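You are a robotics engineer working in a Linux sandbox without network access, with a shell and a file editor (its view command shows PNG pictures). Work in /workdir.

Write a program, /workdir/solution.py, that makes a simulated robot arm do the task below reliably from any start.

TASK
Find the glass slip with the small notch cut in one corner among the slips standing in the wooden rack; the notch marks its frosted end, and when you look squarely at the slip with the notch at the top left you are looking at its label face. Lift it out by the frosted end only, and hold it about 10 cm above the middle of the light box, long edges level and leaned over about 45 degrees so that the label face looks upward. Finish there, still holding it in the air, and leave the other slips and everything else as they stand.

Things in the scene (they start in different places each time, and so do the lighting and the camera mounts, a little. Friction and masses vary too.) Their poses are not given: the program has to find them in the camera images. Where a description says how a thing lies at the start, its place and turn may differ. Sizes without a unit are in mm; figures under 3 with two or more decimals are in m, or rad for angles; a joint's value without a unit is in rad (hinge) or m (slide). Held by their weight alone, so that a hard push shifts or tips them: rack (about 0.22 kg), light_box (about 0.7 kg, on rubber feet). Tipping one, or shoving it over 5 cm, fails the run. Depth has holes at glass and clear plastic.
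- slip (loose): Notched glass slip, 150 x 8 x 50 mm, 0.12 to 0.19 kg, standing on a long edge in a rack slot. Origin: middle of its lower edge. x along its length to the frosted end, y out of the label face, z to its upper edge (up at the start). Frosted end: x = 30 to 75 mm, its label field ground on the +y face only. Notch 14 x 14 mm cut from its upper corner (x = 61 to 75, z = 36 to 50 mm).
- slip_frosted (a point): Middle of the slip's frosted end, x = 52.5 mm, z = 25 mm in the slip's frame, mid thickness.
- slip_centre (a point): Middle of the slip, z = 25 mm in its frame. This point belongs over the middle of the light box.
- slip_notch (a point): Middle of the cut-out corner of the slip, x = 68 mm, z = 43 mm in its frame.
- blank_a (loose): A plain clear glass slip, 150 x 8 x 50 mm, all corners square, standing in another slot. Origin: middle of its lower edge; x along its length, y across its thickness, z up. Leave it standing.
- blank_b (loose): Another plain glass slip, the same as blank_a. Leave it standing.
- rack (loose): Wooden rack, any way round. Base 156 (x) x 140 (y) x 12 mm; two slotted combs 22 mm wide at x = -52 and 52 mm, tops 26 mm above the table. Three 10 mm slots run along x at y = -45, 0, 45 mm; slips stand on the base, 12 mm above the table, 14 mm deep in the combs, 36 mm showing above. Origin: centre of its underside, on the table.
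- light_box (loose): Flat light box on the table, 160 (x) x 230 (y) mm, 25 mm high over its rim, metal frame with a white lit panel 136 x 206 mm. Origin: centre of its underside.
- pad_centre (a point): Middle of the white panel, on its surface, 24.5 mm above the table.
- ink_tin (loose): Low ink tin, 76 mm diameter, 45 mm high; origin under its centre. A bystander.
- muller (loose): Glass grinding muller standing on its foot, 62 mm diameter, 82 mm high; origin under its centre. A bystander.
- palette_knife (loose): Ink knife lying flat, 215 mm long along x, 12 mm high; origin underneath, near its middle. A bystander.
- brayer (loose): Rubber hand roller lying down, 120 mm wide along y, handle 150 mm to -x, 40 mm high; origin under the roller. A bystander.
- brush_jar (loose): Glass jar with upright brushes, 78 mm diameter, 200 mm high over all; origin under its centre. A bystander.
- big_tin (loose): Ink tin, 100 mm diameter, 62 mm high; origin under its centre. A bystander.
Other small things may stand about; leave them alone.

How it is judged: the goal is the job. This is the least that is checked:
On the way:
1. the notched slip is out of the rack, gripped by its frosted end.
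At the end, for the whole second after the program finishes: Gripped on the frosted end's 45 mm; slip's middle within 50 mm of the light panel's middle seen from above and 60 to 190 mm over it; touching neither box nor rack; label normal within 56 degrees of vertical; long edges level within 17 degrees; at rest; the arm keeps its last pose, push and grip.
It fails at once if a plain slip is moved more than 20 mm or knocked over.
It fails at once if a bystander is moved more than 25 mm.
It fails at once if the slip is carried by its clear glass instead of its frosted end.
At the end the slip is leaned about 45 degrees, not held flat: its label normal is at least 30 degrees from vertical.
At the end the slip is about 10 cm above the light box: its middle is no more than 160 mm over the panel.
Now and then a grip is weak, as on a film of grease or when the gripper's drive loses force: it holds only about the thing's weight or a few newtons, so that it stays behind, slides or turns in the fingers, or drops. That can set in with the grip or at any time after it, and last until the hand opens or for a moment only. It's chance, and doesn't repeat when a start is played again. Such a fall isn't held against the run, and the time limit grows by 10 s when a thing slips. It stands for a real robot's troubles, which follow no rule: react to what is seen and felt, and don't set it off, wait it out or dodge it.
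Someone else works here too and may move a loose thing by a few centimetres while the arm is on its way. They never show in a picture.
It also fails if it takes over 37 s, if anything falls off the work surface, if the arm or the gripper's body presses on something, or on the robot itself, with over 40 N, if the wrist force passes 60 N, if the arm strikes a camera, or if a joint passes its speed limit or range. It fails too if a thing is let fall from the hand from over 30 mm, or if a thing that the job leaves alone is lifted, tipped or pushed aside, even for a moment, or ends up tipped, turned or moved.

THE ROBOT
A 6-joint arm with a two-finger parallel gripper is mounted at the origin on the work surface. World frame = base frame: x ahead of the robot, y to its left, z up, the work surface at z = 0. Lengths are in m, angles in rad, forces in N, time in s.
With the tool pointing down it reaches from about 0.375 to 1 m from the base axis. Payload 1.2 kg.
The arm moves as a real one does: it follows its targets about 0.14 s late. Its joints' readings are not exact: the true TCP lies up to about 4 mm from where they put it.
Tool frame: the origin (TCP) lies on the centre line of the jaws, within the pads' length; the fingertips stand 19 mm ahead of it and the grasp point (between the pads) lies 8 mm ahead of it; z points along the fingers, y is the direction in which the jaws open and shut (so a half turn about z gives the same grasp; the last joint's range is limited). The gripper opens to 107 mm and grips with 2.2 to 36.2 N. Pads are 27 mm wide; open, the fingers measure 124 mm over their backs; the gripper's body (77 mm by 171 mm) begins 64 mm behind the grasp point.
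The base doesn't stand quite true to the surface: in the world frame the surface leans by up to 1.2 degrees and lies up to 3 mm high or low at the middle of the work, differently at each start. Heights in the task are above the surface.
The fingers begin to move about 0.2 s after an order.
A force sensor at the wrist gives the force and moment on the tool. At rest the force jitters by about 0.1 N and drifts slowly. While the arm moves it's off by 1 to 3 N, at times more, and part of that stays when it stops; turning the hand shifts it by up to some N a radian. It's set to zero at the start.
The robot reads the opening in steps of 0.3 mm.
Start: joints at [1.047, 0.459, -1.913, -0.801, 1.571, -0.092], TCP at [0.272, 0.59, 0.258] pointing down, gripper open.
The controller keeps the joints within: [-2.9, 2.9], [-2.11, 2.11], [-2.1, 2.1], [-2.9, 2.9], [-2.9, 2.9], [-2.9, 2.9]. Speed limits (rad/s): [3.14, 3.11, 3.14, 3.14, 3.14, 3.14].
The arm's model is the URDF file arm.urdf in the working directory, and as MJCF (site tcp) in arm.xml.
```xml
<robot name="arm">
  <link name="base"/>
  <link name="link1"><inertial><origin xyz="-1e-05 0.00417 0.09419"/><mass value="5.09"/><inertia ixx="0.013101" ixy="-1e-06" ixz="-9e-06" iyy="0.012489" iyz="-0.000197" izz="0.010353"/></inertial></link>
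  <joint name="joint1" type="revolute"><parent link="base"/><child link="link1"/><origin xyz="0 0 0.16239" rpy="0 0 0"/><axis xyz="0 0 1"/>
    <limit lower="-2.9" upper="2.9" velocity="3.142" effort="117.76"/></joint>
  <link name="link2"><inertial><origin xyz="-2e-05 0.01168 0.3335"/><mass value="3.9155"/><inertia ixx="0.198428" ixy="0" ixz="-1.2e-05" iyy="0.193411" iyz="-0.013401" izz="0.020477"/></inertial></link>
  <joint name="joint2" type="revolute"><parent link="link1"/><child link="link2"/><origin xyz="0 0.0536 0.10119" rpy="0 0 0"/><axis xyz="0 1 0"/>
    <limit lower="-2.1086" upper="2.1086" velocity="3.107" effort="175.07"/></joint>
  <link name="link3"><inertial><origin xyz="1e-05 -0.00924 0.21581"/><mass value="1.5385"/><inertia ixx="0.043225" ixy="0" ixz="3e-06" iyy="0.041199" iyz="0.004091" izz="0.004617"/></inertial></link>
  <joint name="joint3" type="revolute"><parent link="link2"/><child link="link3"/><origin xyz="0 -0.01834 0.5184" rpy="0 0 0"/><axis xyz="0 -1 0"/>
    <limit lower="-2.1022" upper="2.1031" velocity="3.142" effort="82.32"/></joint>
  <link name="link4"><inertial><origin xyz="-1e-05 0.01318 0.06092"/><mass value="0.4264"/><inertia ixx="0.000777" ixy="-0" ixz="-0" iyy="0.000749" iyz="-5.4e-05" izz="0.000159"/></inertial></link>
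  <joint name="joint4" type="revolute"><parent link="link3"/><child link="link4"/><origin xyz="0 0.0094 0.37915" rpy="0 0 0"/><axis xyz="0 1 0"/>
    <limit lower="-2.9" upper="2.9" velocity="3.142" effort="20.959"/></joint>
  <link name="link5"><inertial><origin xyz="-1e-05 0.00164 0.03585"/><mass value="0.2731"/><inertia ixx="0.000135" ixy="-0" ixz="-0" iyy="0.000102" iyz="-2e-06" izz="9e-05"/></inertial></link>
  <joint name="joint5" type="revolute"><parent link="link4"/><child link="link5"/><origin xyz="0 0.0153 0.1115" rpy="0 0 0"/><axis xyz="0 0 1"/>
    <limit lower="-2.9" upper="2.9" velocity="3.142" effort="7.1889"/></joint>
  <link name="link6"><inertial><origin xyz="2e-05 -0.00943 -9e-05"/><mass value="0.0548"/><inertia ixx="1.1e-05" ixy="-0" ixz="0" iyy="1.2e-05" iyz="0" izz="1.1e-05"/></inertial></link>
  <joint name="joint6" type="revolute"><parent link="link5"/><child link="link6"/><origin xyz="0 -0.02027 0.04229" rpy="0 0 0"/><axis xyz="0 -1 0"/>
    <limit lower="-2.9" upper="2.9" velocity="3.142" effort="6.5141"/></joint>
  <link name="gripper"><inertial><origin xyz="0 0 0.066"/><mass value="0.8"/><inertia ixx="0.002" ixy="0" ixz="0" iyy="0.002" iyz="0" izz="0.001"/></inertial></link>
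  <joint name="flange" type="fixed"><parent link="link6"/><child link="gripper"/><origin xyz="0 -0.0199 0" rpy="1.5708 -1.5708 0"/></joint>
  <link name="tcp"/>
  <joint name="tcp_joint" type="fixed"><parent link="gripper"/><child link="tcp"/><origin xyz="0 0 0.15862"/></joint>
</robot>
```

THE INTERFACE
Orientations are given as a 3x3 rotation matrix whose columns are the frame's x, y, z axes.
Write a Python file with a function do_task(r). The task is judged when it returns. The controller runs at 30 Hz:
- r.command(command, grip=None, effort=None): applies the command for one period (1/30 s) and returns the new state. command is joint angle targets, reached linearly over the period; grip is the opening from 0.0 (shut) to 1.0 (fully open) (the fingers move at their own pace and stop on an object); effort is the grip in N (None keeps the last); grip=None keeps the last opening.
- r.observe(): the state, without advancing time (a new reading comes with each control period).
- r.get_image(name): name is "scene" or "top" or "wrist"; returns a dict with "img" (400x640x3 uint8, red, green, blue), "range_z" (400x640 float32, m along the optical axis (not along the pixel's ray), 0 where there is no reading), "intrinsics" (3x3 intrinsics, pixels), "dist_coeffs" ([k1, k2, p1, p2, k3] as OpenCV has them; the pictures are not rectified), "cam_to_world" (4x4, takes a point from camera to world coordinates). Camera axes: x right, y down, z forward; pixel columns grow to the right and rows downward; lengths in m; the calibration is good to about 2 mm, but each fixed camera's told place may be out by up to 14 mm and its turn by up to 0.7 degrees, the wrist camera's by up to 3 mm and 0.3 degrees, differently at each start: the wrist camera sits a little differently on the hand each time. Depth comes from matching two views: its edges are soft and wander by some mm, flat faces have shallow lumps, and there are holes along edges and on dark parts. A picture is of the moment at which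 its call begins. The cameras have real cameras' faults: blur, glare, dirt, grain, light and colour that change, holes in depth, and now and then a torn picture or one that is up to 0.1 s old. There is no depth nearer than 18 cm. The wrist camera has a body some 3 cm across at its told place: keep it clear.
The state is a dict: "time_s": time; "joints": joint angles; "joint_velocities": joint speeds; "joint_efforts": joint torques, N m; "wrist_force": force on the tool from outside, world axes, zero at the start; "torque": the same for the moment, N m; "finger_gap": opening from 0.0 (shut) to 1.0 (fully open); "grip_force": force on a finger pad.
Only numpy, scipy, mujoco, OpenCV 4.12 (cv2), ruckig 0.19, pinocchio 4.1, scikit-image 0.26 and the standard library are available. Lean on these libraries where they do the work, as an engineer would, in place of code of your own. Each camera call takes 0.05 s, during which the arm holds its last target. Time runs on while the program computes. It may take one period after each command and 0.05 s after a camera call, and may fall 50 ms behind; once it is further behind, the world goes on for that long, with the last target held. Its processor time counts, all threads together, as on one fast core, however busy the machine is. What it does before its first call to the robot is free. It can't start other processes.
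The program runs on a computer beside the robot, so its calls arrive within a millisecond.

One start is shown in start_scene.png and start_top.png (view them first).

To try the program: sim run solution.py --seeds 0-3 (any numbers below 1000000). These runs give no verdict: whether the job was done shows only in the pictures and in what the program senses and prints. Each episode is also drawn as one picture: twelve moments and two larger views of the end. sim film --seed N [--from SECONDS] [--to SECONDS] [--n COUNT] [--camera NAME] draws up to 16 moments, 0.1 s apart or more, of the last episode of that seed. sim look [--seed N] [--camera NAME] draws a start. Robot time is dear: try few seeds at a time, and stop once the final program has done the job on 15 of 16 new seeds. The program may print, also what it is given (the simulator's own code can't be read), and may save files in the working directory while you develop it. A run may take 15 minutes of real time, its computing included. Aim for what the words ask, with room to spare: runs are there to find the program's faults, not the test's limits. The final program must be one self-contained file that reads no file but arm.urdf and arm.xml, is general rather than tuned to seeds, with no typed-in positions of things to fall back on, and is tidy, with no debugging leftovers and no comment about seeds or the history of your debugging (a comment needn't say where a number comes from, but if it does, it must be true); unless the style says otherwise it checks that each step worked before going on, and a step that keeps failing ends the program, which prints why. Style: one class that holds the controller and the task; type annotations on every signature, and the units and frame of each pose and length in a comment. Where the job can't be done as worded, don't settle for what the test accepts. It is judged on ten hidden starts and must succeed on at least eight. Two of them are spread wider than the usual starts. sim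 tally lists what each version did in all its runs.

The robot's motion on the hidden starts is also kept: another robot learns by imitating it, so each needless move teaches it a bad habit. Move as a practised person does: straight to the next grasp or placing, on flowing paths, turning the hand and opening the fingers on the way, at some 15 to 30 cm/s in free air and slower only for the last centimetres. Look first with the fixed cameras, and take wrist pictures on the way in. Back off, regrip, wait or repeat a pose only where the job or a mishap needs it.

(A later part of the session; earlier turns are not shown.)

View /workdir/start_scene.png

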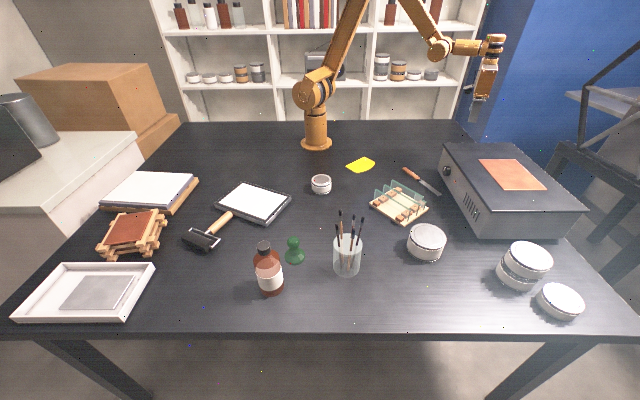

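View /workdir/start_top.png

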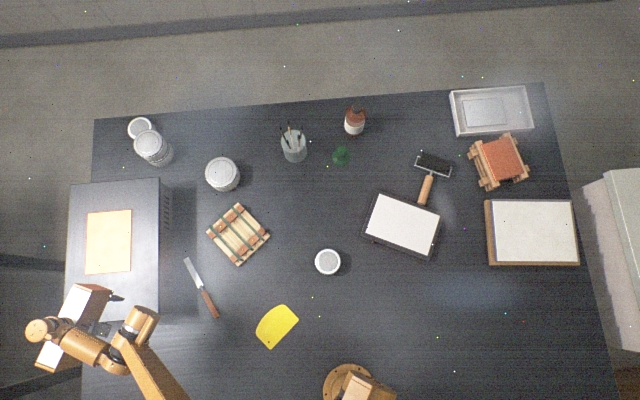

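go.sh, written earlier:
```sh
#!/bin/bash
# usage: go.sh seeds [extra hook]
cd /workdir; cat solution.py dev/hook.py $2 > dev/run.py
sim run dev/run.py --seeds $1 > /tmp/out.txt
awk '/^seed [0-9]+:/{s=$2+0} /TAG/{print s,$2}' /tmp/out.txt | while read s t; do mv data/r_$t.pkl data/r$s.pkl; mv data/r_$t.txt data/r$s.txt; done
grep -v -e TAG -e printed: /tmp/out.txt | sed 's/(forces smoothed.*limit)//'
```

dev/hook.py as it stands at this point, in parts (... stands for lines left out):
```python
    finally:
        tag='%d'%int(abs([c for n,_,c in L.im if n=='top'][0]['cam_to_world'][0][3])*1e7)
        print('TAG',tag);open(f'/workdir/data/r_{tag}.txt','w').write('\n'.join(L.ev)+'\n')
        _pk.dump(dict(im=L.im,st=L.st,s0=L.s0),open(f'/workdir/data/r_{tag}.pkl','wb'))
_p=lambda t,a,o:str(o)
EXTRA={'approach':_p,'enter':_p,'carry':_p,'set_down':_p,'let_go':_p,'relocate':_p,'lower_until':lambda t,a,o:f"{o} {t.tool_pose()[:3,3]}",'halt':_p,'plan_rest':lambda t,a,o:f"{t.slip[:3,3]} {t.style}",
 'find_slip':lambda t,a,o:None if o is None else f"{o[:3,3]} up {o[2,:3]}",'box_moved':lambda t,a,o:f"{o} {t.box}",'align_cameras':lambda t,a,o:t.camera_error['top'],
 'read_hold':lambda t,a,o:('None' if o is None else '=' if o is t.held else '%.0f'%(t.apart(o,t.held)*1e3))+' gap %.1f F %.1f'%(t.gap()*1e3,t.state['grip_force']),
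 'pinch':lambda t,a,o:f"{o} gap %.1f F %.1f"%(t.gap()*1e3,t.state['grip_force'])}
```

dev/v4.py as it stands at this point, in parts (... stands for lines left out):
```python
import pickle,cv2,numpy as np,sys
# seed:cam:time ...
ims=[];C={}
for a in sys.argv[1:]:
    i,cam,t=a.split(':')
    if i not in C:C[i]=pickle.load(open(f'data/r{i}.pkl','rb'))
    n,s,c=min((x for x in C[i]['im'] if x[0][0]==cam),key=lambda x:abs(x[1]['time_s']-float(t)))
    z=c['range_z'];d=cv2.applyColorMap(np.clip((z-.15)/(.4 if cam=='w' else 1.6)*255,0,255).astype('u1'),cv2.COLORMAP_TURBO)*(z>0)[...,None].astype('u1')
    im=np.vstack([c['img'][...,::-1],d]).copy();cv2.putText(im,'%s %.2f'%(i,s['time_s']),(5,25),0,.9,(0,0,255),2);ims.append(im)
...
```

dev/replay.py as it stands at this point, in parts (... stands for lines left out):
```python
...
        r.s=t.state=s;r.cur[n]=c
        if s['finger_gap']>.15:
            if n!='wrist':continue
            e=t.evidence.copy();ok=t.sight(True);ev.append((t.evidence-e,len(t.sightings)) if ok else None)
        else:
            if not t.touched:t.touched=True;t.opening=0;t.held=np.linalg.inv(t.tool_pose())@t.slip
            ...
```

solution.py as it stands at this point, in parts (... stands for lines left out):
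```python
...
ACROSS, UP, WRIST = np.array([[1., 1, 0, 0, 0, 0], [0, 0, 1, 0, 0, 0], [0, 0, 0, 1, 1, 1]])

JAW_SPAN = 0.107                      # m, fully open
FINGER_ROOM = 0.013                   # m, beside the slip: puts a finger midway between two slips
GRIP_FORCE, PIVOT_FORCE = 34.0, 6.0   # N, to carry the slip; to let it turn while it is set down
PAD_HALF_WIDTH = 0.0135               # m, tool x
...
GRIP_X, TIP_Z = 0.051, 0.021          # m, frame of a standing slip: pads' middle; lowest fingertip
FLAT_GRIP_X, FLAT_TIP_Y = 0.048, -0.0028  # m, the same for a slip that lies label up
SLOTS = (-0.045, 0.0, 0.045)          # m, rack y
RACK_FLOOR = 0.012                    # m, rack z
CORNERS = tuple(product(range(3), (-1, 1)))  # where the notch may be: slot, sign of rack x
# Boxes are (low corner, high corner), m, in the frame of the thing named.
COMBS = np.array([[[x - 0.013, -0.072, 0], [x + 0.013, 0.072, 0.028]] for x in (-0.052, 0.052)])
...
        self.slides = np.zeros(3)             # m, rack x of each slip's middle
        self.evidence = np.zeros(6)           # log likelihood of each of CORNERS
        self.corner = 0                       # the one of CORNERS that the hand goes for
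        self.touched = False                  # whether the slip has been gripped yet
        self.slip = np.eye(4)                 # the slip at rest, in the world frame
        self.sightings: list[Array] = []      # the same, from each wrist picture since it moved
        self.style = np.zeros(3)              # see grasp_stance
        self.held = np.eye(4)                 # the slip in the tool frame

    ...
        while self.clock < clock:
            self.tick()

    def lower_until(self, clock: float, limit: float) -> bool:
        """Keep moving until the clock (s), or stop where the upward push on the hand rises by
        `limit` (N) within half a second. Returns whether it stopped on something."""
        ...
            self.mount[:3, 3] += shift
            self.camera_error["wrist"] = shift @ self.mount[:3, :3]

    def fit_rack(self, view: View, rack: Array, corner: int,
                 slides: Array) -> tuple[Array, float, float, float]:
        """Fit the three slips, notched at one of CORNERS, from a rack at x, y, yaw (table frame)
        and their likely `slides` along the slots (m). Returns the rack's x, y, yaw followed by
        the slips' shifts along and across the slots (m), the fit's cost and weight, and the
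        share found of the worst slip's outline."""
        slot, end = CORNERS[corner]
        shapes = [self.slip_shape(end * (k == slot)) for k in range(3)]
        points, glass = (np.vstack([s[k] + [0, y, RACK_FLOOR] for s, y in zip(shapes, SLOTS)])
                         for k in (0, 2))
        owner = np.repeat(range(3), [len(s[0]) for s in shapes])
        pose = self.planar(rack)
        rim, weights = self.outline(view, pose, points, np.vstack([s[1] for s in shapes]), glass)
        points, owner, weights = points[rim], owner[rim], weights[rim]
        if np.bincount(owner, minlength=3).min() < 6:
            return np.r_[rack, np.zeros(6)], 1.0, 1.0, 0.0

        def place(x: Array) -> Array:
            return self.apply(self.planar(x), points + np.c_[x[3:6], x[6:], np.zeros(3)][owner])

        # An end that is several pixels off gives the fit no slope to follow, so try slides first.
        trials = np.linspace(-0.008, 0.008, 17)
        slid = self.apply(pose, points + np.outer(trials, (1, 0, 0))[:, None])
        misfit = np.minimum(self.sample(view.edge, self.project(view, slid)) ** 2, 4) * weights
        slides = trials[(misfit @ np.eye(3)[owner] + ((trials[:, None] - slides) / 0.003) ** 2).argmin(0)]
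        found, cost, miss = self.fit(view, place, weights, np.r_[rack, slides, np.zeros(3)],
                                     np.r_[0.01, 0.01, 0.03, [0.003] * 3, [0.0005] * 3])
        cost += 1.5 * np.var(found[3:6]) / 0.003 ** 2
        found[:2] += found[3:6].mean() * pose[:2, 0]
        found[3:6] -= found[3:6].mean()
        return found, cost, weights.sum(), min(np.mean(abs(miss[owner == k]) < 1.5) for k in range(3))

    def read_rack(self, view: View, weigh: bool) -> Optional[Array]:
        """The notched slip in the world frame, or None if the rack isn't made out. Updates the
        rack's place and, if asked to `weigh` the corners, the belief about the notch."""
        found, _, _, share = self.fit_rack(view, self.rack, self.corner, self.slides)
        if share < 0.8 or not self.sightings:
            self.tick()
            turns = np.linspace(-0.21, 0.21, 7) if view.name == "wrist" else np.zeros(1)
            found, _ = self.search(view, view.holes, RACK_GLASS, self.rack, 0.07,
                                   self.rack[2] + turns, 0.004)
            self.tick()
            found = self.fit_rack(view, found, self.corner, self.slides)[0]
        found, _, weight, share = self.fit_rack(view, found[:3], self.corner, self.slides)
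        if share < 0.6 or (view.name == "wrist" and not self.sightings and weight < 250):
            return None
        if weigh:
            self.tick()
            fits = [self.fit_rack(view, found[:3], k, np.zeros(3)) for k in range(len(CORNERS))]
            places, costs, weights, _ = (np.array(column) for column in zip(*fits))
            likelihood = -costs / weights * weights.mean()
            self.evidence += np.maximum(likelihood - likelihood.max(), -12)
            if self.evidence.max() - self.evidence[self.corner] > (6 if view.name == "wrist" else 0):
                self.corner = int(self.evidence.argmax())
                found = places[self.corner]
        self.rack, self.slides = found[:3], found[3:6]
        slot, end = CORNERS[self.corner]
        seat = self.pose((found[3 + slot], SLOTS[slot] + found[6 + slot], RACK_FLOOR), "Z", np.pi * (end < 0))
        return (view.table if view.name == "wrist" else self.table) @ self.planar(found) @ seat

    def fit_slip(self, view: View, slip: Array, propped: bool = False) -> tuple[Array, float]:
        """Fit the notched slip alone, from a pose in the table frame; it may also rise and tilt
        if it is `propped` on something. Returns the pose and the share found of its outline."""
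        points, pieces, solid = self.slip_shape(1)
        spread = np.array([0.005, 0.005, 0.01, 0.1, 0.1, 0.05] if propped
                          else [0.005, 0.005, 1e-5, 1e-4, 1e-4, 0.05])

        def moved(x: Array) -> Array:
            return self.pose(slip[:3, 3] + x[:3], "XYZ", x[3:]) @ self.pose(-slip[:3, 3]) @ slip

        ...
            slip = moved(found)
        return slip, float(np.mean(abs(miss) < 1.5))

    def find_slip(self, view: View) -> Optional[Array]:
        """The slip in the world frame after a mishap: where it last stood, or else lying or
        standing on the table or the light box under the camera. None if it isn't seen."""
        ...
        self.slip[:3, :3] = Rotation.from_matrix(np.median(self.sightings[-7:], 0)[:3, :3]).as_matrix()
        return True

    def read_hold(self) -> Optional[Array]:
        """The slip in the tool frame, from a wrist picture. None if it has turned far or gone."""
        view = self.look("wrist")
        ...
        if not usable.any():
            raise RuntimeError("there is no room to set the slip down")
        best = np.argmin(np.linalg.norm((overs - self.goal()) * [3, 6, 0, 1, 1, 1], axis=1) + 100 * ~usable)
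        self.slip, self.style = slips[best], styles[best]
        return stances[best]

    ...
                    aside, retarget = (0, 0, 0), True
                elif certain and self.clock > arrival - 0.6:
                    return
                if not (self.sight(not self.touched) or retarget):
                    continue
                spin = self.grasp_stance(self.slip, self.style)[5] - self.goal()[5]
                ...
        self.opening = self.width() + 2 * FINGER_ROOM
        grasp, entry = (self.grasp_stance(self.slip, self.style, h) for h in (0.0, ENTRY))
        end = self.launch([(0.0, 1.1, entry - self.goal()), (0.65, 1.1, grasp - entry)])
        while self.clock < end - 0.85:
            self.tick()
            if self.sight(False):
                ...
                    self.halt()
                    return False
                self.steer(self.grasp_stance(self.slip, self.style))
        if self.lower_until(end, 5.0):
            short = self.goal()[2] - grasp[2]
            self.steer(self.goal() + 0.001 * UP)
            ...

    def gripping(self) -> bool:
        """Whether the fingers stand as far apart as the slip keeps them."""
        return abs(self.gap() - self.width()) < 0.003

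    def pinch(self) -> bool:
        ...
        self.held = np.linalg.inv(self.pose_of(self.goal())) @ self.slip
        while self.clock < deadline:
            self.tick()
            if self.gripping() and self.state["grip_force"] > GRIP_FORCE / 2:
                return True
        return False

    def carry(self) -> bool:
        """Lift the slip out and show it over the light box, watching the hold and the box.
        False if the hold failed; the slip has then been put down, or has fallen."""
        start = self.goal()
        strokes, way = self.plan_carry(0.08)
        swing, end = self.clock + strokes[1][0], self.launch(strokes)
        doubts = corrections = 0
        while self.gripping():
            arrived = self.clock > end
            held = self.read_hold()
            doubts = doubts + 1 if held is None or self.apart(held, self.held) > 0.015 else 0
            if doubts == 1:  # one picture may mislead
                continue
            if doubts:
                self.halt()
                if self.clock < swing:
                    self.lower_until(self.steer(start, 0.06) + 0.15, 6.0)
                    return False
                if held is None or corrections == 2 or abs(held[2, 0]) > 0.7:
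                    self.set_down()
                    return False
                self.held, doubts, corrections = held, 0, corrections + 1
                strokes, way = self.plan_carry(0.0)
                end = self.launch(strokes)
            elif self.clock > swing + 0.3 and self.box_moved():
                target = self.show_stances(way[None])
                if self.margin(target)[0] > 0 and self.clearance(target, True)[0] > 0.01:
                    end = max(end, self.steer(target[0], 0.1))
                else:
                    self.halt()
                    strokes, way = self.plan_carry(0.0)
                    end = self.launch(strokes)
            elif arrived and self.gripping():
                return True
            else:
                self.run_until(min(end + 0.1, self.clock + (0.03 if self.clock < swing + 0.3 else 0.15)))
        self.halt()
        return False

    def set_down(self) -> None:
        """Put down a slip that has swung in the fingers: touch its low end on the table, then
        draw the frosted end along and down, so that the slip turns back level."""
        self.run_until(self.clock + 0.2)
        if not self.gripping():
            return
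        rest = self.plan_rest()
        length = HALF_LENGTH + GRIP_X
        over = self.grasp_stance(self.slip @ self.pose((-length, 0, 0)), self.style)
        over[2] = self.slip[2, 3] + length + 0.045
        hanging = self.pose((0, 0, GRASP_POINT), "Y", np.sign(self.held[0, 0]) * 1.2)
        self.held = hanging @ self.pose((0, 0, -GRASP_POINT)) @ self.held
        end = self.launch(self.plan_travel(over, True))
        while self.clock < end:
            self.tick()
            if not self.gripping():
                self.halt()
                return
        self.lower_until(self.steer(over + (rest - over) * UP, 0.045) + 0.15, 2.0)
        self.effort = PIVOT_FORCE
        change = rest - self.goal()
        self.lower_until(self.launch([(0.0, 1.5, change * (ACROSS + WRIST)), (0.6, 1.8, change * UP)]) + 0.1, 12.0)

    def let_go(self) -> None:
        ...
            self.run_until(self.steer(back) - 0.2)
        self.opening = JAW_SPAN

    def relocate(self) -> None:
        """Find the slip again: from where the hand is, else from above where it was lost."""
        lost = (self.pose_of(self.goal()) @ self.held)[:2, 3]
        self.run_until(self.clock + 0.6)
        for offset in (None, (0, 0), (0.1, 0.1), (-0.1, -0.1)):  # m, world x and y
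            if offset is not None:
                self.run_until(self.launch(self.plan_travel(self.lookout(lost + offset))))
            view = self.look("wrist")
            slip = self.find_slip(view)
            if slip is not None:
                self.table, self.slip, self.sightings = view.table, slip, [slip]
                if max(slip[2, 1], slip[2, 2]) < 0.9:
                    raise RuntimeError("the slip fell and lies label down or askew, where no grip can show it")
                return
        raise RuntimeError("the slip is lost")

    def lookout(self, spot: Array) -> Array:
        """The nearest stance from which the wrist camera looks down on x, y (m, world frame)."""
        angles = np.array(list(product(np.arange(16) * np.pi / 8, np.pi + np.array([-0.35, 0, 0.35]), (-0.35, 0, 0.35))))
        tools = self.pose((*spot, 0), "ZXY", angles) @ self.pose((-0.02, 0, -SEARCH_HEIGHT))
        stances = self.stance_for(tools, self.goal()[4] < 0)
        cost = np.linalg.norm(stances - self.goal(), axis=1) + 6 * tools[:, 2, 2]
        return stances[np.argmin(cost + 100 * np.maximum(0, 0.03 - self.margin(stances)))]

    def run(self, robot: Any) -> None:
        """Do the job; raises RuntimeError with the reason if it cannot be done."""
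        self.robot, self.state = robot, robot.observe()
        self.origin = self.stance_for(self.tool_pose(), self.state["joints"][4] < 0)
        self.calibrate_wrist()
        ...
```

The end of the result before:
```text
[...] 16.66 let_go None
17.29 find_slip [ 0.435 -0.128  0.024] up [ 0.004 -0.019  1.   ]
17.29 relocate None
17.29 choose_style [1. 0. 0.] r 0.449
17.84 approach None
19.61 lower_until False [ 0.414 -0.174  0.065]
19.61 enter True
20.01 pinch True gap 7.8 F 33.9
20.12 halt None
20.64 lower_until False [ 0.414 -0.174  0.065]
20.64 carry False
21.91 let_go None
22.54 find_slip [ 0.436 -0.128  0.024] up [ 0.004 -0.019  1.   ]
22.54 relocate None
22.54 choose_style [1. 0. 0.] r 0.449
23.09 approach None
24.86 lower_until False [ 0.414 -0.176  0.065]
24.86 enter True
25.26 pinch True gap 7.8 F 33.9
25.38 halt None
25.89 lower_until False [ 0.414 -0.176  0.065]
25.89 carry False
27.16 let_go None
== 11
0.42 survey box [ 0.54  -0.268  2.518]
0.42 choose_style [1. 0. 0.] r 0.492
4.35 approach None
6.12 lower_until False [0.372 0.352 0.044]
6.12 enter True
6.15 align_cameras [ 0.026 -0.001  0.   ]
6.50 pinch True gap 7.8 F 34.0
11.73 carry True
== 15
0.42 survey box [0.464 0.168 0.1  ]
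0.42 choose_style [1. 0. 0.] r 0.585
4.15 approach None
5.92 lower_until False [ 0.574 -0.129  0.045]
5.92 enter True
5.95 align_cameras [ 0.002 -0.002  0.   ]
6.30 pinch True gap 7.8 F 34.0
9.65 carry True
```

```bash
cd /workdir; sed -n 1,42p data/r10.txt | cut -c1-130; ls -la data/r10.pkl; sim film --seed 10 --from 6.1 --to 8.5 --n 12 --camera wrist; ls -t pics | head -3
```

```text
0.28 read_rack top n=0 [-2.  0. -1. -1. -1. -2.] [494.7 -99.9  39. ] yaw 1.121 z 0.257
0.47 read_rack scene n=0 [-8.  0. -5. -1. -5. -7.] [ 491.6 -102.1   39. ] yaw 1.126 z 0.257
0.47 survey box [0.508 0.108 2.618]
0.47 choose_style [1. 0. 0.] r 0.502
3.72 read_rack wrist n=0 [-13.   0. -10. -13. -11. -19.] [ 494.6 -103.9   41.3] yaw 1.123 z 0.197
3.87 read_rack wrist n=1 [-20.   0. -17. -25. -17. -31.] [ 494.8 -103.6   41.1] yaw 1.123 z 0.181
4.02 read_rack wrist n=2 [-32.   0. -29. -37. -29. -43.] [ 494.7 -103.6   41. ] yaw 1.124 z 0.169
4.05 approach None
4.12 read_rack wrist n=3 [-32.   0. -29. -37. -29. -43.] [ 494.9 -103.5   41. ] yaw 1.121 z 0.165
4.23 read_rack wrist n=4 [-32.   0. -29. -37. -29. -43.] [ 495.  -103.1   41. ] yaw 1.123 z 0.162
4.35 read_rack wrist n=5 [-32.   0. -29. -37. -29. -43.] [ 494.8 -103.6   41. ] yaw 1.122 z 0.160
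4.47 read_rack wrist n=6 [-32.   0. -29. -37. -29. -43.] [ 495.4 -102.2   41. ] yaw 1.123 z 0.154
4.58 read_rack wrist n=7 [-32.   0. -29. -37. -29. -43.] [ 495.4 -102.1   40.9] yaw 1.123 z 0.144
4.70 read_rack wrist n=8 [-32.   0. -29. -37. -29. -43.] [ 494.6 -104.    41. ] yaw 1.123 z 0.131
4.82 read_rack wrist n=9 [-32.   0. -29. -37. -29. -43.] [ 493.7 -105.8   40.9] yaw 1.123 z 0.116
4.93 read_rack wrist n=10 [-32.   0. -29. -37. -29. -43.] [ 494.3 -104.6   40.9] yaw 1.122 z 0.104
5.82 lower_until False [ 0.494 -0.105  0.051]
5.82 enter True
5.85 align_cameras [0. 0. 0.]
6.20 pinch True gap 7.8 F 34.0
6.23 read_hold 2 gap 7.8 F 34.0
6.35 read_hold 2 gap 7.8 F 34.0
6.47 read_hold 1 gap 8.1 F 4.1
6.58 read_hold 4 gap 8.1 F 3.6
6.70 read_hold 17 gap 8.1 F 3.6
6.78 read_hold 23 gap 8.1 F 3.6
6.78 halt None
7.70 lower_until True [ 0.494 -0.104  0.08 ]
7.70 carry False
8.87 let_go None
9.53 find_slip [ 0.432 -0.133  0.025] up [ 0.004 -0.019  1.   ]
9.53 relocate None
9.53 choose_style [1. 0. 0.] r 0.448
12.59 approach None
14.36 lower_until False [ 0.411 -0.178  0.065]
14.36 enter True
14.76 pinch True gap 7.8 F 33.9
14.79 read_hold 26 gap 7.8 F 33.9
14.88 read_hold 18 gap 7.8 F 33.9
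14.88 halt None
15.39 lower_until False [ 0.411 -0.179  0.065]
15.39 carry False
-rw-r--r-- 1 agent agent 67108864 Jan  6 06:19 data/r10.pkl
picture: /workdir/pics/part_0_10.png
part_0_10.png
film_38_15.png
film_38_13.png
```

View /workdir/pics/part_0_10.png

View /workdir/pics/film_38_10.png

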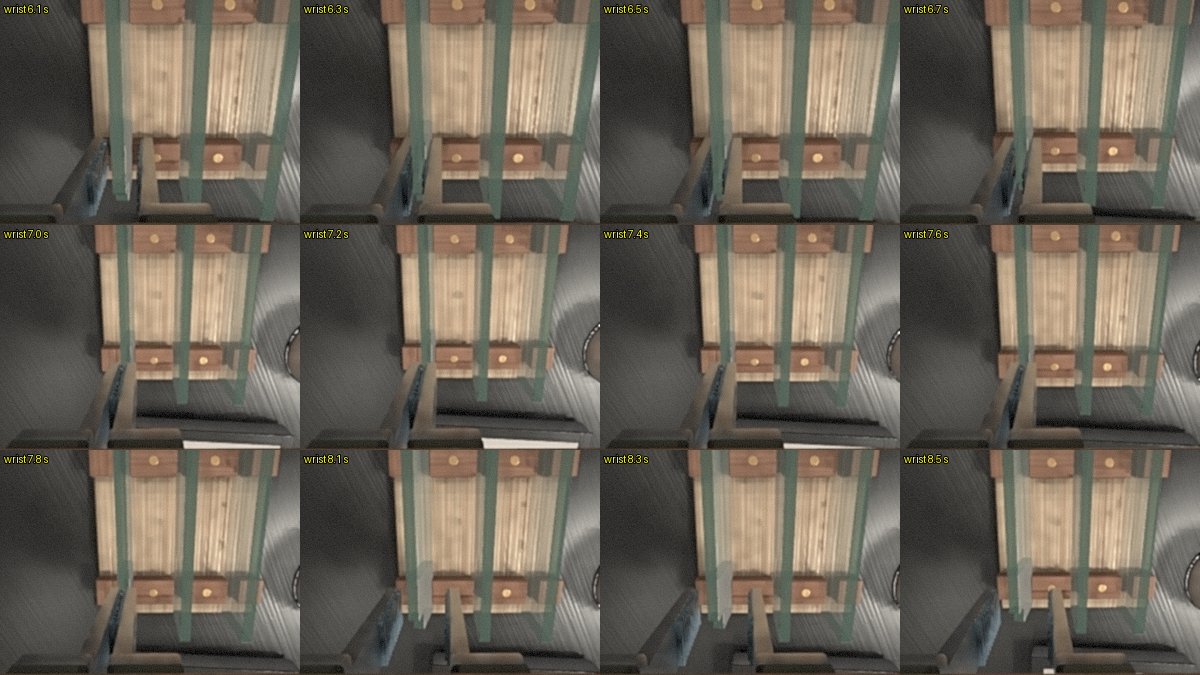

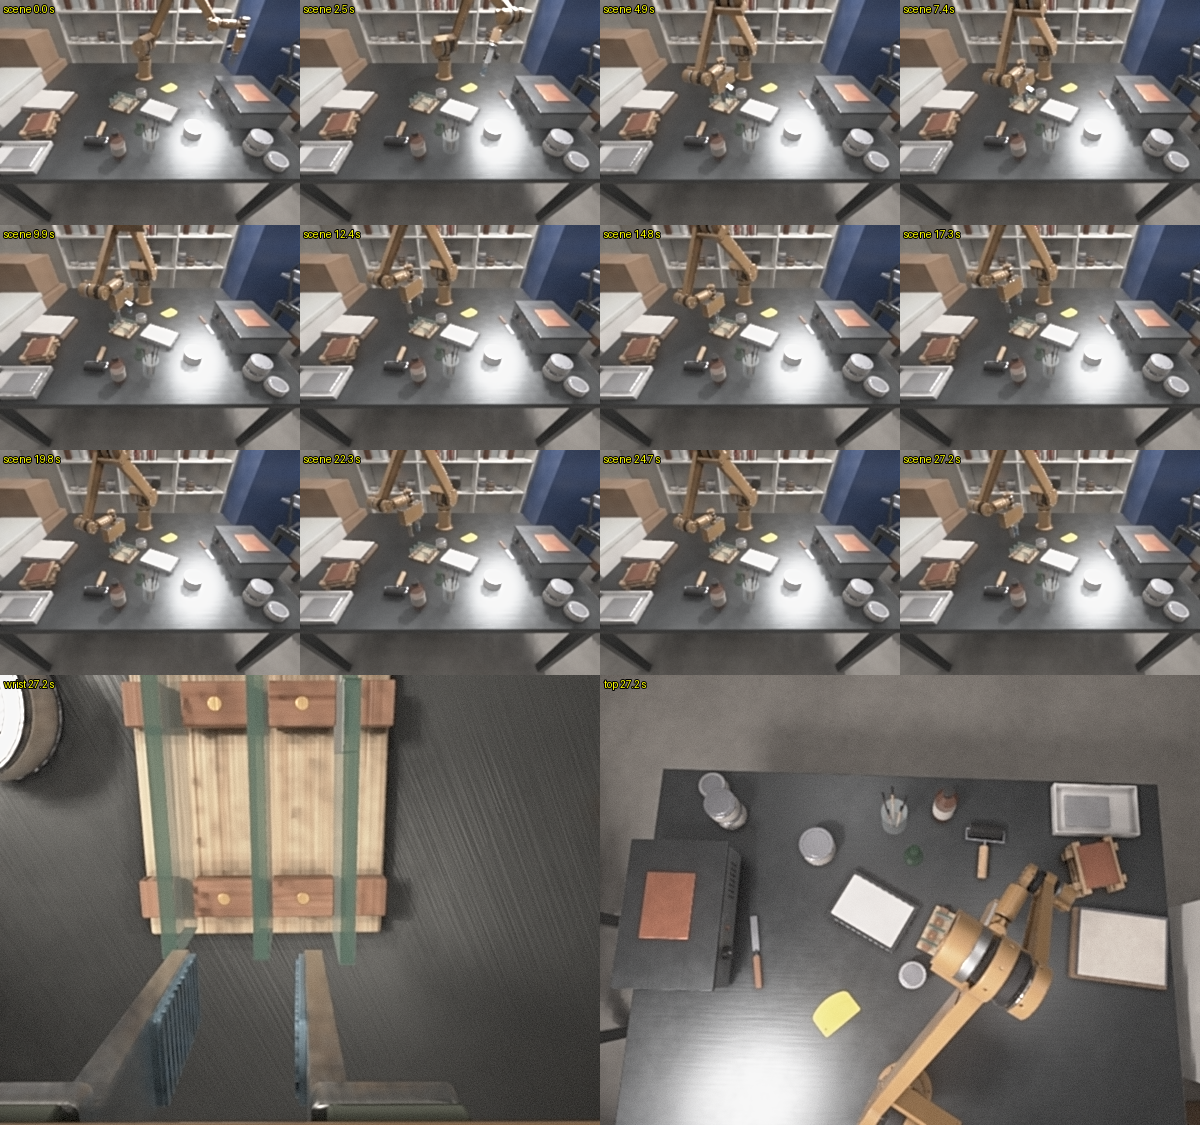

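```bash
cd /workdir; python - <<'E'
exec(open('dev/ed.py').read())
def between(a,b,new):
    global s
    i=s.index(a);j=s.index(b,i);s=s[:i]+new+s[j:]
between("    def lower_until(","    def gap(",'''    def freeze(self) -> None:
        """Stop at once, where the arm is rather than where its target has got to."""
        self.origin, self.strokes = self.stance_for(self.tool_pose(), self.state["joints"][4] < 0), []

    def lower_until(self, clock: float, limit: float) -> bool:
        """Keep moving until the clock (s). Stops and returns True if the upward push on the hand
        rises by `limit` (N) within half a second, or if closed fingers lose the slip."""
        while self.clock < clock:
            self.tick()
            pushed = min(self.pushes[-2:]) - np.median(self.pushes[-18:-6]) > limit
            if pushed or not (self.opening or self.gripping()):
                self.freeze()
                return True
        return False

''')
between("    def fit_rack(","    def fit_slip(",'''    def fit_rack(self, view: View, rack: Array, corner: int,
                 slides: Array) -> tuple[Array, float, float, float]:
        """Fit the three slips, notched at one of CORNERS, from a rack at x, y, yaw (table frame)
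        and their likely `slides` along the slots (m). Returns the rack's x, y, yaw followed by
        the slips' shifts along and across the slots (m), the fit's cost and weight, and the
        share found of the worst slip's outline."""
        slot, end = CORNERS[corner]
        shapes = [self.slip_shape(end * (k == slot)) for k in range(3)]
        points, glass = (np.vstack([s[k] + [0, y, RACK_FLOOR] for s, y in zip(shapes, SLOTS)])
                         for k in (0, 2))
        pieces, owner = np.vstack([s[1] for s in shapes]), np.repeat(range(3), [len(s[0]) for s in shapes])
        pose = self.planar(rack)
        rim, weights = self.outline(view, pose, points, pieces, glass)
        if self.lean:
            mine, hinge = owner == slot, np.array([0, SLOTS[slot], SLOT_MIDDLE])
            lean = self.pose(hinge, "X", self.lean) @ self.pose(-hinge)
            rim[mine] = self.outline(view, pose @ lean, points[mine], pieces[mine], glass)[0]
            points[mine] = self.apply(lean, points[mine])
        points, owner, weights = points[rim], owner[rim], weights[rim]
        if np.bincount(owner, minlength=3).min() < 6:
            return np.r_[rack, np.zeros(6)], 1.0, 1.0, 0.0

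        def place(x: Array) -> Array:
            return self.apply(self.planar(x), points + np.c_[x[3:6], x[6:], np.zeros(3)][owner])

        # An end that is several pixels off gives the fit no slope to follow, so try slides first.
        play = 0.012 if self.touched else 0.003
        trials = np.arange(-2.7 * play, 2.7 * play, 0.001)
        slid = self.apply(pose, points + np.outer(trials, (1, 0, 0))[:, None])
        misfit = np.minimum(self.sample(view.edge, self.project(view, slid)) ** 2, 4) * weights
        slides = trials[(misfit @ np.eye(3)[owner] + ((trials[:, None] - slides) / play) ** 2).argmin(0)]
        found, cost, miss = self.fit(view, place, weights, np.r_[rack, slides, np.zeros(3)],
                                     np.r_[0.01, 0.01, 0.03, [0.003] * 3, [0.0005] * 3])
        cost += 1.5 * np.var(found[3:6]) / play ** 2
        found[:2] += found[3:6].mean() * pose[:2, 0]
        found[3:6] -= found[3:6].mean()
        return found, cost, weights.sum(), min(np.mean(abs(miss[owner == k]) < 1.5) for k in range(3))

    def read_rack(self, view: View, weigh: bool) -> Optional[Array]:
        """The notched slip in the world frame, or None if the rack isn't made out. Updates the
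        rack's place and, if asked to `weigh` the corners, the belief about the notch."""
        found, _, _, share = self.fit_rack(view, self.rack, self.corner, self.slides)
        if share < 0.8 or not self.sightings:
            self.tick()
            turns = np.linspace(-0.21, 0.21, 7) if view.name == "wrist" else np.zeros(1)
            found, _ = self.search(view, view.holes, RACK_GLASS, self.rack, 0.07,
                                   self.rack[2] + turns, 0.004)
            self.tick()
            found = self.fit_rack(view, found, self.corner, self.slides)[0]
        found, _, weight, share = self.fit_rack(view, found[:3], self.corner, self.slides)
        if share < 0.6 or (view.name == "wrist" and not self.sightings and weight < 250):
            return None
        if weigh:
            self.tick()
            fits = [self.fit_rack(view, found[:3], k, np.zeros(3)) for k in range(len(CORNERS))]
            places, costs, weights, _ = (np.array(column) for column in zip(*fits))
            likelihood = -costs / weights * weights.mean()
            self.evidence += np.maximum(likelihood - likelihood.max(), -12)
            if self.evidence.max() - self.evidence[self.corner] > (6 if view.name == "wrist" else 0):
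                self.corner = int(self.evidence.argmax())
                found = places[self.corner]
        if view.gap > WIDE_GAP:
            self.rack, self.slides = found[:3], found[3:6]
        slot, end = CORNERS[self.corner]
        seat = self.pose((found[3 + slot], SLOTS[slot], RACK_FLOOR), "Z", np.pi * (end < 0))
        return (view.table if view.name == "wrist" else self.table) @ self.planar(found) @ seat

''')
between("    def find_slip(","    def read_hold(",'''    def find_in_slot(self, view: View) -> Optional[Array]:
        """The slip in the world frame if it is back in its slot, where it may now lean."""
        leans, shares = (0.0, -0.05, 0.05, -0.1, 0.1, -0.15, 0.15), []  # rad, about rack x
        for self.lean in leans:
            shares.append(self.fit_rack(view, self.rack, self.corner, self.slides)[3])
        self.lean = leans[int(np.argmax(shares))]
        return self.read_rack(view, False) if max(shares) > 0.7 else None

    def find_fallen(self, view: View) -> tuple[Optional[Array], bool]:
        """The slip (world frame) if it lies in view on the table, on the light box or propped
        between them; and whether its notch shows for certain."""
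        below = view.camera[:3, 3] - view.camera[:3, 2] * view.camera[2, 3] / view.camera[2, 2]
        centred = self.pose((0, 0, -WIDTH / 2))
        lying = [self.pose((0, 0, floor + HALF_THICKNESS), "X", np.pi / 2)
                 for floor in (0.0, PANEL_HEIGHT, PANEL_HEIGHT / 2)]
        block = np.sort(self.apply(lying[2] @ centred, SLIP_BOX), 0)[None]
        spot, score = self.search(view, view.holes, block, below, 0.24, np.arange(40) * np.pi / 40, 0.004)
        if score < 0.4:
            return None, False
        fits = []
        for flips in product((0, np.pi), repeat=2):
            turned = self.pose(axes="XZ", angles=flips) @ centred
            tries = [self.fit_slip(view, self.planar(spot) @ lying[k] @ turned, k == 2) for k in range(3)]
            fits.append(tries[int(np.argmax(np.array([share for _, share in tries]) - (0, 0, 0.03)))])
        second, best = (fits[k] for k in np.argsort([share for _, share in fits])[-2:])
        if best[1] < 0.6:
            return None, False
        return view.table @ best[0], best[1] - second[1] > 0.06

    def sight(self, weigh: bool) -> Optional[Array]:
        """The slip in the world frame from a new wrist picture. None if it isn't made out, or
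        if the camera doesn't yet point steadily at it."""
        camera = self.tool_pose() @ self.mount
        x, y, z = (self.slip @ (0.02, 0, WIDTH / 2, 1) - camera[:, 3])[:3] @ camera[:3, :3]
        turning = abs(self.state["joint_velocities"][3:]).max() > 0.9
        if turning or abs(x) > 0.45 * z or not -0.4 * z < y < 0.5 * z:
            return None
        view = self.look("wrist")
        if self.in_rack:
            seen = self.read_rack(view, weigh)
        else:
            seen, share = self.fit_slip(view, np.linalg.inv(self.table) @ self.slip)
            seen = view.table @ seen if share > 0.6 else None
        if seen is not None and view.gap > WIDE_GAP:
            self.sightings = [*self.sightings, seen] if self.apart(seen, self.slip) < 0.008 else [seen]
            self.table, self.slip = view.table, np.median(self.sightings[-5:], 0)
            self.slip[:3, :3] = Rotation.from_matrix(self.slip[:3, :3]).as_matrix()
        return seen

''')
rep('''RACK_FLOOR = 0.012                    # m, rack z
''','''RACK_FLOOR, SLOT_MIDDLE = 0.012, 0.019  # m, rack z
''')
rep('''FINGER_ROOM =''','''WIDE_GAP = 0.095                      # m: narrower fingers hide the slips' ends from the camera
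FINGER_ROOM =''')
rep('''        self.touched = False                  # whether the slip has been gripped yet
''','''        self.touched = False                  # whether the slip has been gripped yet
        self.in_rack = True                   # whether the slip rests in its slot
        self.lean = 0.0                       # rad, of the slip in its slot, about rack x
''')
rep("if not (self.sight(not self.touched) or retarget):","if self.sight(not self.touched) is None and not retarget:")
between("        while self.clock < end - 0.85:","        if self.lower_until(end, 5.0)",'''        while self.clock < end - 0.9:
            self.run_until(self.clock + 0.09)
            aim, seen = self.slip, self.sight(False)
            if seen is not None:
                along, across, _ = abs((np.linalg.inv(aim) @ seen)[:3, 3])
                if along > 0.012 or across > 0.005 or self.apart(aim, seen) > 0.014:
                    self.freeze()
                    return False
                self.steer(self.grasp_stance(self.slip, self.style))
''')
rep("return abs(self.gap() - self.width()) < 0.003",'''return -0.0009 < self.gap() - self.width() < 0.003

    def firm(self) -> bool:
        """Whether the fingers press on the slip about as hard as ordered."""
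        return self.gripping() and self.state["grip_force"] > GRIP_FORCE / 2''')
rep('''            if self.gripping() and self.state["grip_force"] > GRIP_FORCE / 2:
                return True''','''            if self.firm():
                return True''')
between("    def carry(","    def set_down(",'''    def carry(self) -> bool:
        """Lift the slip out and show it over the light box, watching the hold and the box.
        False if the hold failed; the slip has then been put down, or has fallen."""
        start = self.goal()
        strokes, way = self.plan_carry(0.08)
        swing, end = self.clock + strokes[1][0] + 0.2, self.launch(strokes)
        doubts = corrections = 0
        while self.gripping():
            lifting, arrived = self.clock < swing, self.clock > end
            held = self.read_hold() if self.firm() else None
            doubts = doubts + 1 if held is None or self.apart(held, self.held) > 0.015 else 0
            if doubts == 1 and self.firm():  # one picture may mislead
                continue
            if doubts and lifting:
                self.put_back(start)
                return False
            if doubts:
                self.halt()
                self.run_until(self.clock + 0.3)
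                held = self.read_hold()
                if held is None or not self.firm() or corrections == 2 or abs(held[2, 0]) > 0.7:
                    self.set_down()
                    return False
                self.held, doubts, corrections = held, 0, corrections + 1
                strokes, way = self.plan_carry(0.0)
                end = self.launch(strokes)
            elif not lifting and self.box_moved():
                target = self.show_stances(way[None])
                if self.margin(target)[0] > 0 and self.clearance(target, True)[0] > 0.01:
                    end = max(end, self.steer(target[0], 0.1))
                else:
                    self.halt()
                    strokes, way = self.plan_carry(0.0)
                    end = self.launch(strokes)
            elif arrived and self.firm():
                return True
            pause = min(end + 0.1, self.clock + (0.03 if lifting else 0.15))
            while self.clock < pause and self.firm():
                self.tick()
        self.halt()
        return False

    def put_back(self, start: Array) -> None:
        """Lower a slip that is sliding during the lift back to the stance it was gripped at."""
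        self.freeze()
        self.effort = PIVOT_FORCE
        if self.goal()[2] - start[2] > 0.003:
            self.lower_until(self.steer(start, 0.04) + 0.1, 6.0)

''')
rep('''        self.run_until(self.clock + 0.2)
        if not self.gripping():
            return
        rest =''','''        if not self.gripping():
            return
        rest =''')
rep('''        self.lower_until(self.steer(over + (rest - over) * UP, 0.045) + 0.15, 2.0)
        self.effort = PIVOT_FORCE
''','''        self.effort = PIVOT_FORCE
        self.lower_until(self.steer(over + (rest - over) * UP, 0.04) + 0.15, 2.0)
''')
between("    def relocate(","    def lookout(",'''    def relocate(self) -> None:
        """Find the slip again: where it was put down, or else from above where it was lost."""
        self.run_until(self.clock + 0.55)
        view = self.look("wrist")
        slip = self.find_in_slot(view) if self.in_rack else None
        if not self.in_rack:
            put = np.linalg.inv(self.table) @ self.slip
            fits = [self.fit_slip(view, put @ self.pose((x, 0, 0))) for x in np.linspace(-0.03, 0.03, 13)]
            found, share = fits[int(np.argmax([share for _, share in fits]))]
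            slip = view.table @ found if share > 0.8 else None
        if slip is None:
            self.in_rack = False
            spot = lost = (self.pose_of(self.goal()) @ self.held)[:2, 3]
            for offset in ((0.12, 0.12), (-0.12, -0.12), (0.12, -0.12), (0, 0)):  # m, world x and y
                self.run_until(self.launch(self.plan_travel(self.lookout(spot))))
                view = self.look("wrist")
                slip, certain = self.find_fallen(view)
                if certain:
                    break
                spot = lost + offset if slip is None else (slip @ (0, 0, WIDTH / 2, 1))[:2]
            else:
                raise RuntimeError("the fallen slip cannot be made out")
            if slip[2, 1] < 0.85:
                raise RuntimeError("the fallen slip lies label down or askew, where no grip can show it")
        self.table, self.slip, self.sightings = view.table, slip, [slip]

''')
rep("self.slip, self.style = slips[best], styles[best]","self.slip, self.style, self.in_rack = slips[best], styles[best], False")
rep("self.pose((-0.02, 0, -SEARCH_HEIGHT))","self.pose((-0.01, 0, -SEARCH_HEIGHT))")
rep("34.0, 6.0 ","34.0, 9.0 ")
save()
h=open('dev/hook.py').read()
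h=h.replace("_pk.dump(dict(im=L.im,","_pk.dump(dict(im=[(n,s,dict(c,img=cv2.imencode('.jpg',c['img'])[1],range_z=cv2.imencode('.png',np.clip(c['range_z']*5000,0,65535).round().astype('u2'))[1])) for n,s,c in L.im[:200]],")
h=h.replace("'find_slip':lambda t,a,o:None if o is None else f\"{o[:3,3]} up {o[2,:3]}\"","'find_in_slot':lambda t,a,o:None if o is None else f'{o[:3,3]} {t.lean} {t.slides}','find_fallen':lambda t,a,o:None if o[0] is None else f'{o[0][:3,3]} up {o[0][2,:3]} {o[1]}','freeze':lambda t,a,o:t.tool_pose()[:3,3]")
open('dev/hook.py','w').write(h)
open('dev/ld.py','w').write('''import pickle,cv2
def load(i):
    L=pickle.load(open(f'/workdir/data/r{i}.pkl','rb'))
    for n,s,c in L['im']:
        if c['img'].ndim<3:c['img']=cv2.imdecode(c['img'],1);c['range_z']=cv2.imdecode(c['range_z'],-1).astype('f4')/5000
    return L
''')
for f in('dev/v4.py','dev/replay.py'):
    x=open(f).read().replace("pickle.load(open(f'data/r{i}.pkl','rb'))","load(i)");open(f,'w').write("from ld import load\n"+x)
E
cat > dev/inj.py <<'E'

# development only: order a weak grip DELAY s after the first closing, for LENGTH s or until the hand opens
_cmd=_Log.command
def _weak(s,q,g=None,e=None):
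    t=s.r.observe()['time_s']
    if g==0 and not hasattr(s,'t0'):s.t0=t
    if hasattr(s,'t0') and g>0:s.over=True
    if hasattr(s,'t0') and not hasattr(s,'over') and DELAY<t-s.t0<DELAY+LENGTH:e=FORCE
    return _cmd(s,q,g,e)
_Log.command=_weak
E
cat > dev/goi.sh <<'E'
#!/bin/bash
cd /workdir; (cat dev/inj.py; echo "DELAY,LENGTH,FORCE=$2,$3,$4") > /tmp/inj.py; dev/go.sh $1 /tmp/inj.py
E
chmod +x dev/goi.sh; head -8 data/r9.txt
export OMP_NUM_THREADS=1 OPENBLAS_NUM_THREADS=1; sed -i 's/ok=t.sight(True)/ok=t.sight(True) is not None/' dev/replay.py; python dev/replay.py 0 5 && { dev/goi.sh 10 0.6 99 3.6;  dev/goi.sh 9 2.2 99 3.6; for i in 10 9; do sed -n '/pinch/,$p' data/r$i.txt | grep -v -e 'moved False' | cut -c1-130 | head -50; done; }
```

```text
0.23 read_rack top n=0 [-3. -2.  0. -2. -0. -2.] [578.5 150.8  35.7] yaw 2.978 z 0.257
0.42 read_rack scene n=0 [-4. -3.  0. -2. -1. -3.] [581.8 148.1  35.7] yaw 2.980 z 0.257
0.42 survey box [ 0.604 -0.224  0.262]
0.42 choose_style [ 1.     0.    -0.087] r 0.600
3.63 read_rack wrist n=0 [-4. -3.  0. -2. -1. -3.] None yaw 2.980 z 0.309
3.82 read_rack wrist n=0 [-4. -3.  0. -2. -1. -3.] None yaw 2.980 z 0.282
4.03 read_rack wrist n=0 [-16. -15.   0. -14. -13. -15.] [561.4 143.1  39.3] yaw 2.981 z 0.248
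4.18 read_rack wrist n=1 [-28. -21.   0. -19. -25. -23.] [561.7 143.3  39.2] yaw 2.981 z 0.224
== 0 fixed [-13.6 -11.7 -11.2 -11.7  -5.1   0. ] [0. 0. 0.]
  corner 5 leads 12(1) 4(2) 6(3) 9(3) -6(3) total [-44.6 -65.8 -39.9 -65.8 -34.2   0. ] err [-8.  -4.8 -4. ]
  hold 6 6 5 3 2 2 4 2 4 3 2 2 1 0 1 1 2 [-10.9  -6.4] ('top', array([ 0., -4.]), 0.85) ('scene', array([8., 0.]), 0.52) ('top', array([0., 4.]), 0.39)
== 5 fixed [-19.7 -19.5 -20.4 -20.    0.  -19.1] [0.  0.  0.1]
  corner 4 leads - - 0(1) -0(2) -0(3) 12(4) -2(4) -3(4) total [-50.7 -52.9 -41.6 -50.2   0.  -62.8] err [-9.4 -0.   4.8]
  hold 4 3 3 1 1 2 1 1 2 5 3 4 4 1 4 2 2 2 1 2 2 3 [-9.3 -1. ] ('top', array([0., 0.]), 0.76) ('scene', array([0., 0.]), 0.63) ('top', array([0., 0.]), 0.53)
seed 10: ran (15.37 s, 0.18 s of it while the program computed)
  peaks : {'wrist_N': 1.86, 'joint_speed': 0.63}
    Try 1: the slip slid in the fingers.
    Holding the slip over the light box.
seed 10 drawn, picture: /workdir/pics/film_39_10.png
1 run
seed 9: ran (23.65 s, 0.3 s of it while the program computed)
  peaks : {'wrist_N': 7.53, 'joint_speed': 0.63}; upsets: ['light_box was moved 22 mm at 20.8 s']
    Try 1: the slip slid in the fingers.
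    Holding the slip over the light box.
seed 9 drawn, picture: /workdir/pics/film_40_9.png
1 run
6.17 pinch True gap 7.8 F 34.0
6.20 read_hold 3 gap 7.8 F 34.0
6.32 read_hold 1 gap 7.8 F 34.0
6.43 read_hold 1 gap 8.1 F 3.6
6.43 freeze [ 0.495 -0.104  0.051]
6.43 carry False
7.75 let_go None
8.35 read_rack wrist n=1 [-33.   0. -33. -37. -32. -42.] [ 494.9 -103.4   41. ] yaw 1.123 z 0.161
8.35 find_in_slot [ 0.472 -0.149  0.011] 0.0 [-0.002  0.001  0.002]
8.35 relocate None
8.35 choose_style [1. 0. 0.] r 0.506
8.47 read_rack wrist n=1 [-33.   0. -33. -37. -32. -42.] [ 495.1 -103.1   41. ] yaw 1.123 z 0.161
8.58 read_rack wrist n=2 [-33.   0. -33. -37. -32. -42.] [ 494.8 -103.7   41. ] yaw 1.124 z 0.161
8.70 read_rack wrist n=3 [-33.   0. -33. -37. -32. -42.] [ 494.8 -103.6   41. ] yaw 1.124 z 0.161
8.82 read_rack wrist n=4 [-33.   0. -33. -37. -32. -42.] [ 494.7 -103.8   41. ] yaw 1.124 z 0.161
8.90 approach None
9.03 read_rack wrist n=5 [-33.   0. -33. -37. -32. -42.] [ 494.9 -103.5   41. ] yaw 1.122 z 0.161
9.22 read_rack wrist n=6 [-33.   0. -33. -37. -32. -42.] [ 494.9 -103.3   41. ] yaw 1.122 z 0.160
9.40 read_rack wrist n=6 [-33.   0. -33. -37. -32. -42.] [ 495.5 -102.2   41. ] yaw 1.122 z 0.148
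9.58 read_rack wrist n=6 [-33.   0. -33. -37. -32. -42.] [ 493.4 -106.5   40.9] yaw 1.122 z 0.127
9.77 read_rack wrist n=6 [-33.   0. -33. -37. -32. -42.] [ 490.4 -112.7   40.9] yaw 1.122 z 0.106
10.68 lower_until False [ 0.495 -0.104  0.051]
10.68 enter True
11.08 pinch True gap 7.8 F 34.0
11.12 read_hold 2 gap 7.8 F 34.0
11.23 read_hold 4 gap 7.8 F 34.0
11.35 read_hold 1 gap 7.8 F 34.0
11.47 read_hold 0 gap 7.8 F 34.0
11.58 read_hold 2 gap 7.8 F 34.0
11.70 read_hold 2 gap 7.8 F 34.0
11.82 read_hold 2 gap 7.8 F 34.0
11.93 read_hold 1 gap 7.8 F 34.0
12.05 read_hold 2 gap 7.8 F 34.0
12.17 read_hold 1 gap 7.8 F 34.0
12.28 read_hold 2 gap 7.8 F 34.0
12.65 read_hold 1 gap 7.8 F 34.0
13.02 read_hold 3 gap 7.8 F 34.0
13.38 read_hold 2 gap 7.8 F 34.0
13.72 read_hold 1 gap 7.8 F 34.0
13.88 carry True
5.57 pinch True gap 7.8 F 34.0
5.60 read_hold 1 gap 7.8 F 34.0
5.72 read_hold 2 gap 7.8 F 34.0
5.83 read_hold 0 gap 7.8 F 34.0
5.95 read_hold 1 gap 7.8 F 34.0
6.07 read_hold 2 gap 7.8 F 34.0
6.18 read_hold 1 gap 7.8 F 34.0
6.30 read_hold 1 gap 7.8 F 34.0
6.42 read_hold 1 gap 7.8 F 34.0
6.53 read_hold 1 gap 7.8 F 34.0
6.65 read_hold 2 gap 7.8 F 34.0
7.02 read_hold = gap 7.8 F 34.0
7.28 halt None
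7.65 read_hold 87 gap 8.1 F 3.6
7.65 plan_rest [ 0.299 -0.241  0.006] [1.    0.    0.263]
11.30 freeze [ 0.337 -0.177  0.132]
11.30 lower_until True [ 0.337 -0.177  0.132]
13.83 lower_until False [ 0.274 -0.286  0.05 ]
13.83 set_down None
13.83 carry False
15.10 let_go None
15.70 relocate None
15.70 choose_style [1. 0. 0.] r 0.395
16.48 approach None
18.23 lower_until False [ 0.275 -0.283  0.044]
18.23 enter True
18.63 pinch True gap 7.8 F 33.9
18.67 read_hold = gap 7.8 F 33.9
18.78 read_hold = gap 7.8 F 33.9
18.90 read_hold = gap 7.8 F 34.0
19.02 read_hold = gap 7.8 F 34.0
19.13 read_hold = gap 7.8 F 34.0
19.25 read_hold 1 gap 7.8 F 34.0
19.37 read_hold 2 gap 7.8 F 34.0
19.48 read_hold 1 gap 7.8 F 34.0
19.60 read_hold 2 gap 7.8 F 34.0
19.72 read_hold 0 gap 7.8 F 34.0
20.08 read_hold 0 gap 7.8 F 34.0
20.45 read_hold 2 gap 7.8 F 34.0
20.82 read_hold 1 gap 7.8 F 34.0
20.98 box_moved True [ 0.531 -0.236  0.262]
21.18 read_hold 2 gap 7.8 F 34.0
21.55 read_hold 1 gap 7.8 F 34.0
21.88 read_hold 1 gap 7.8 F 34.0
22.05 carry True
```

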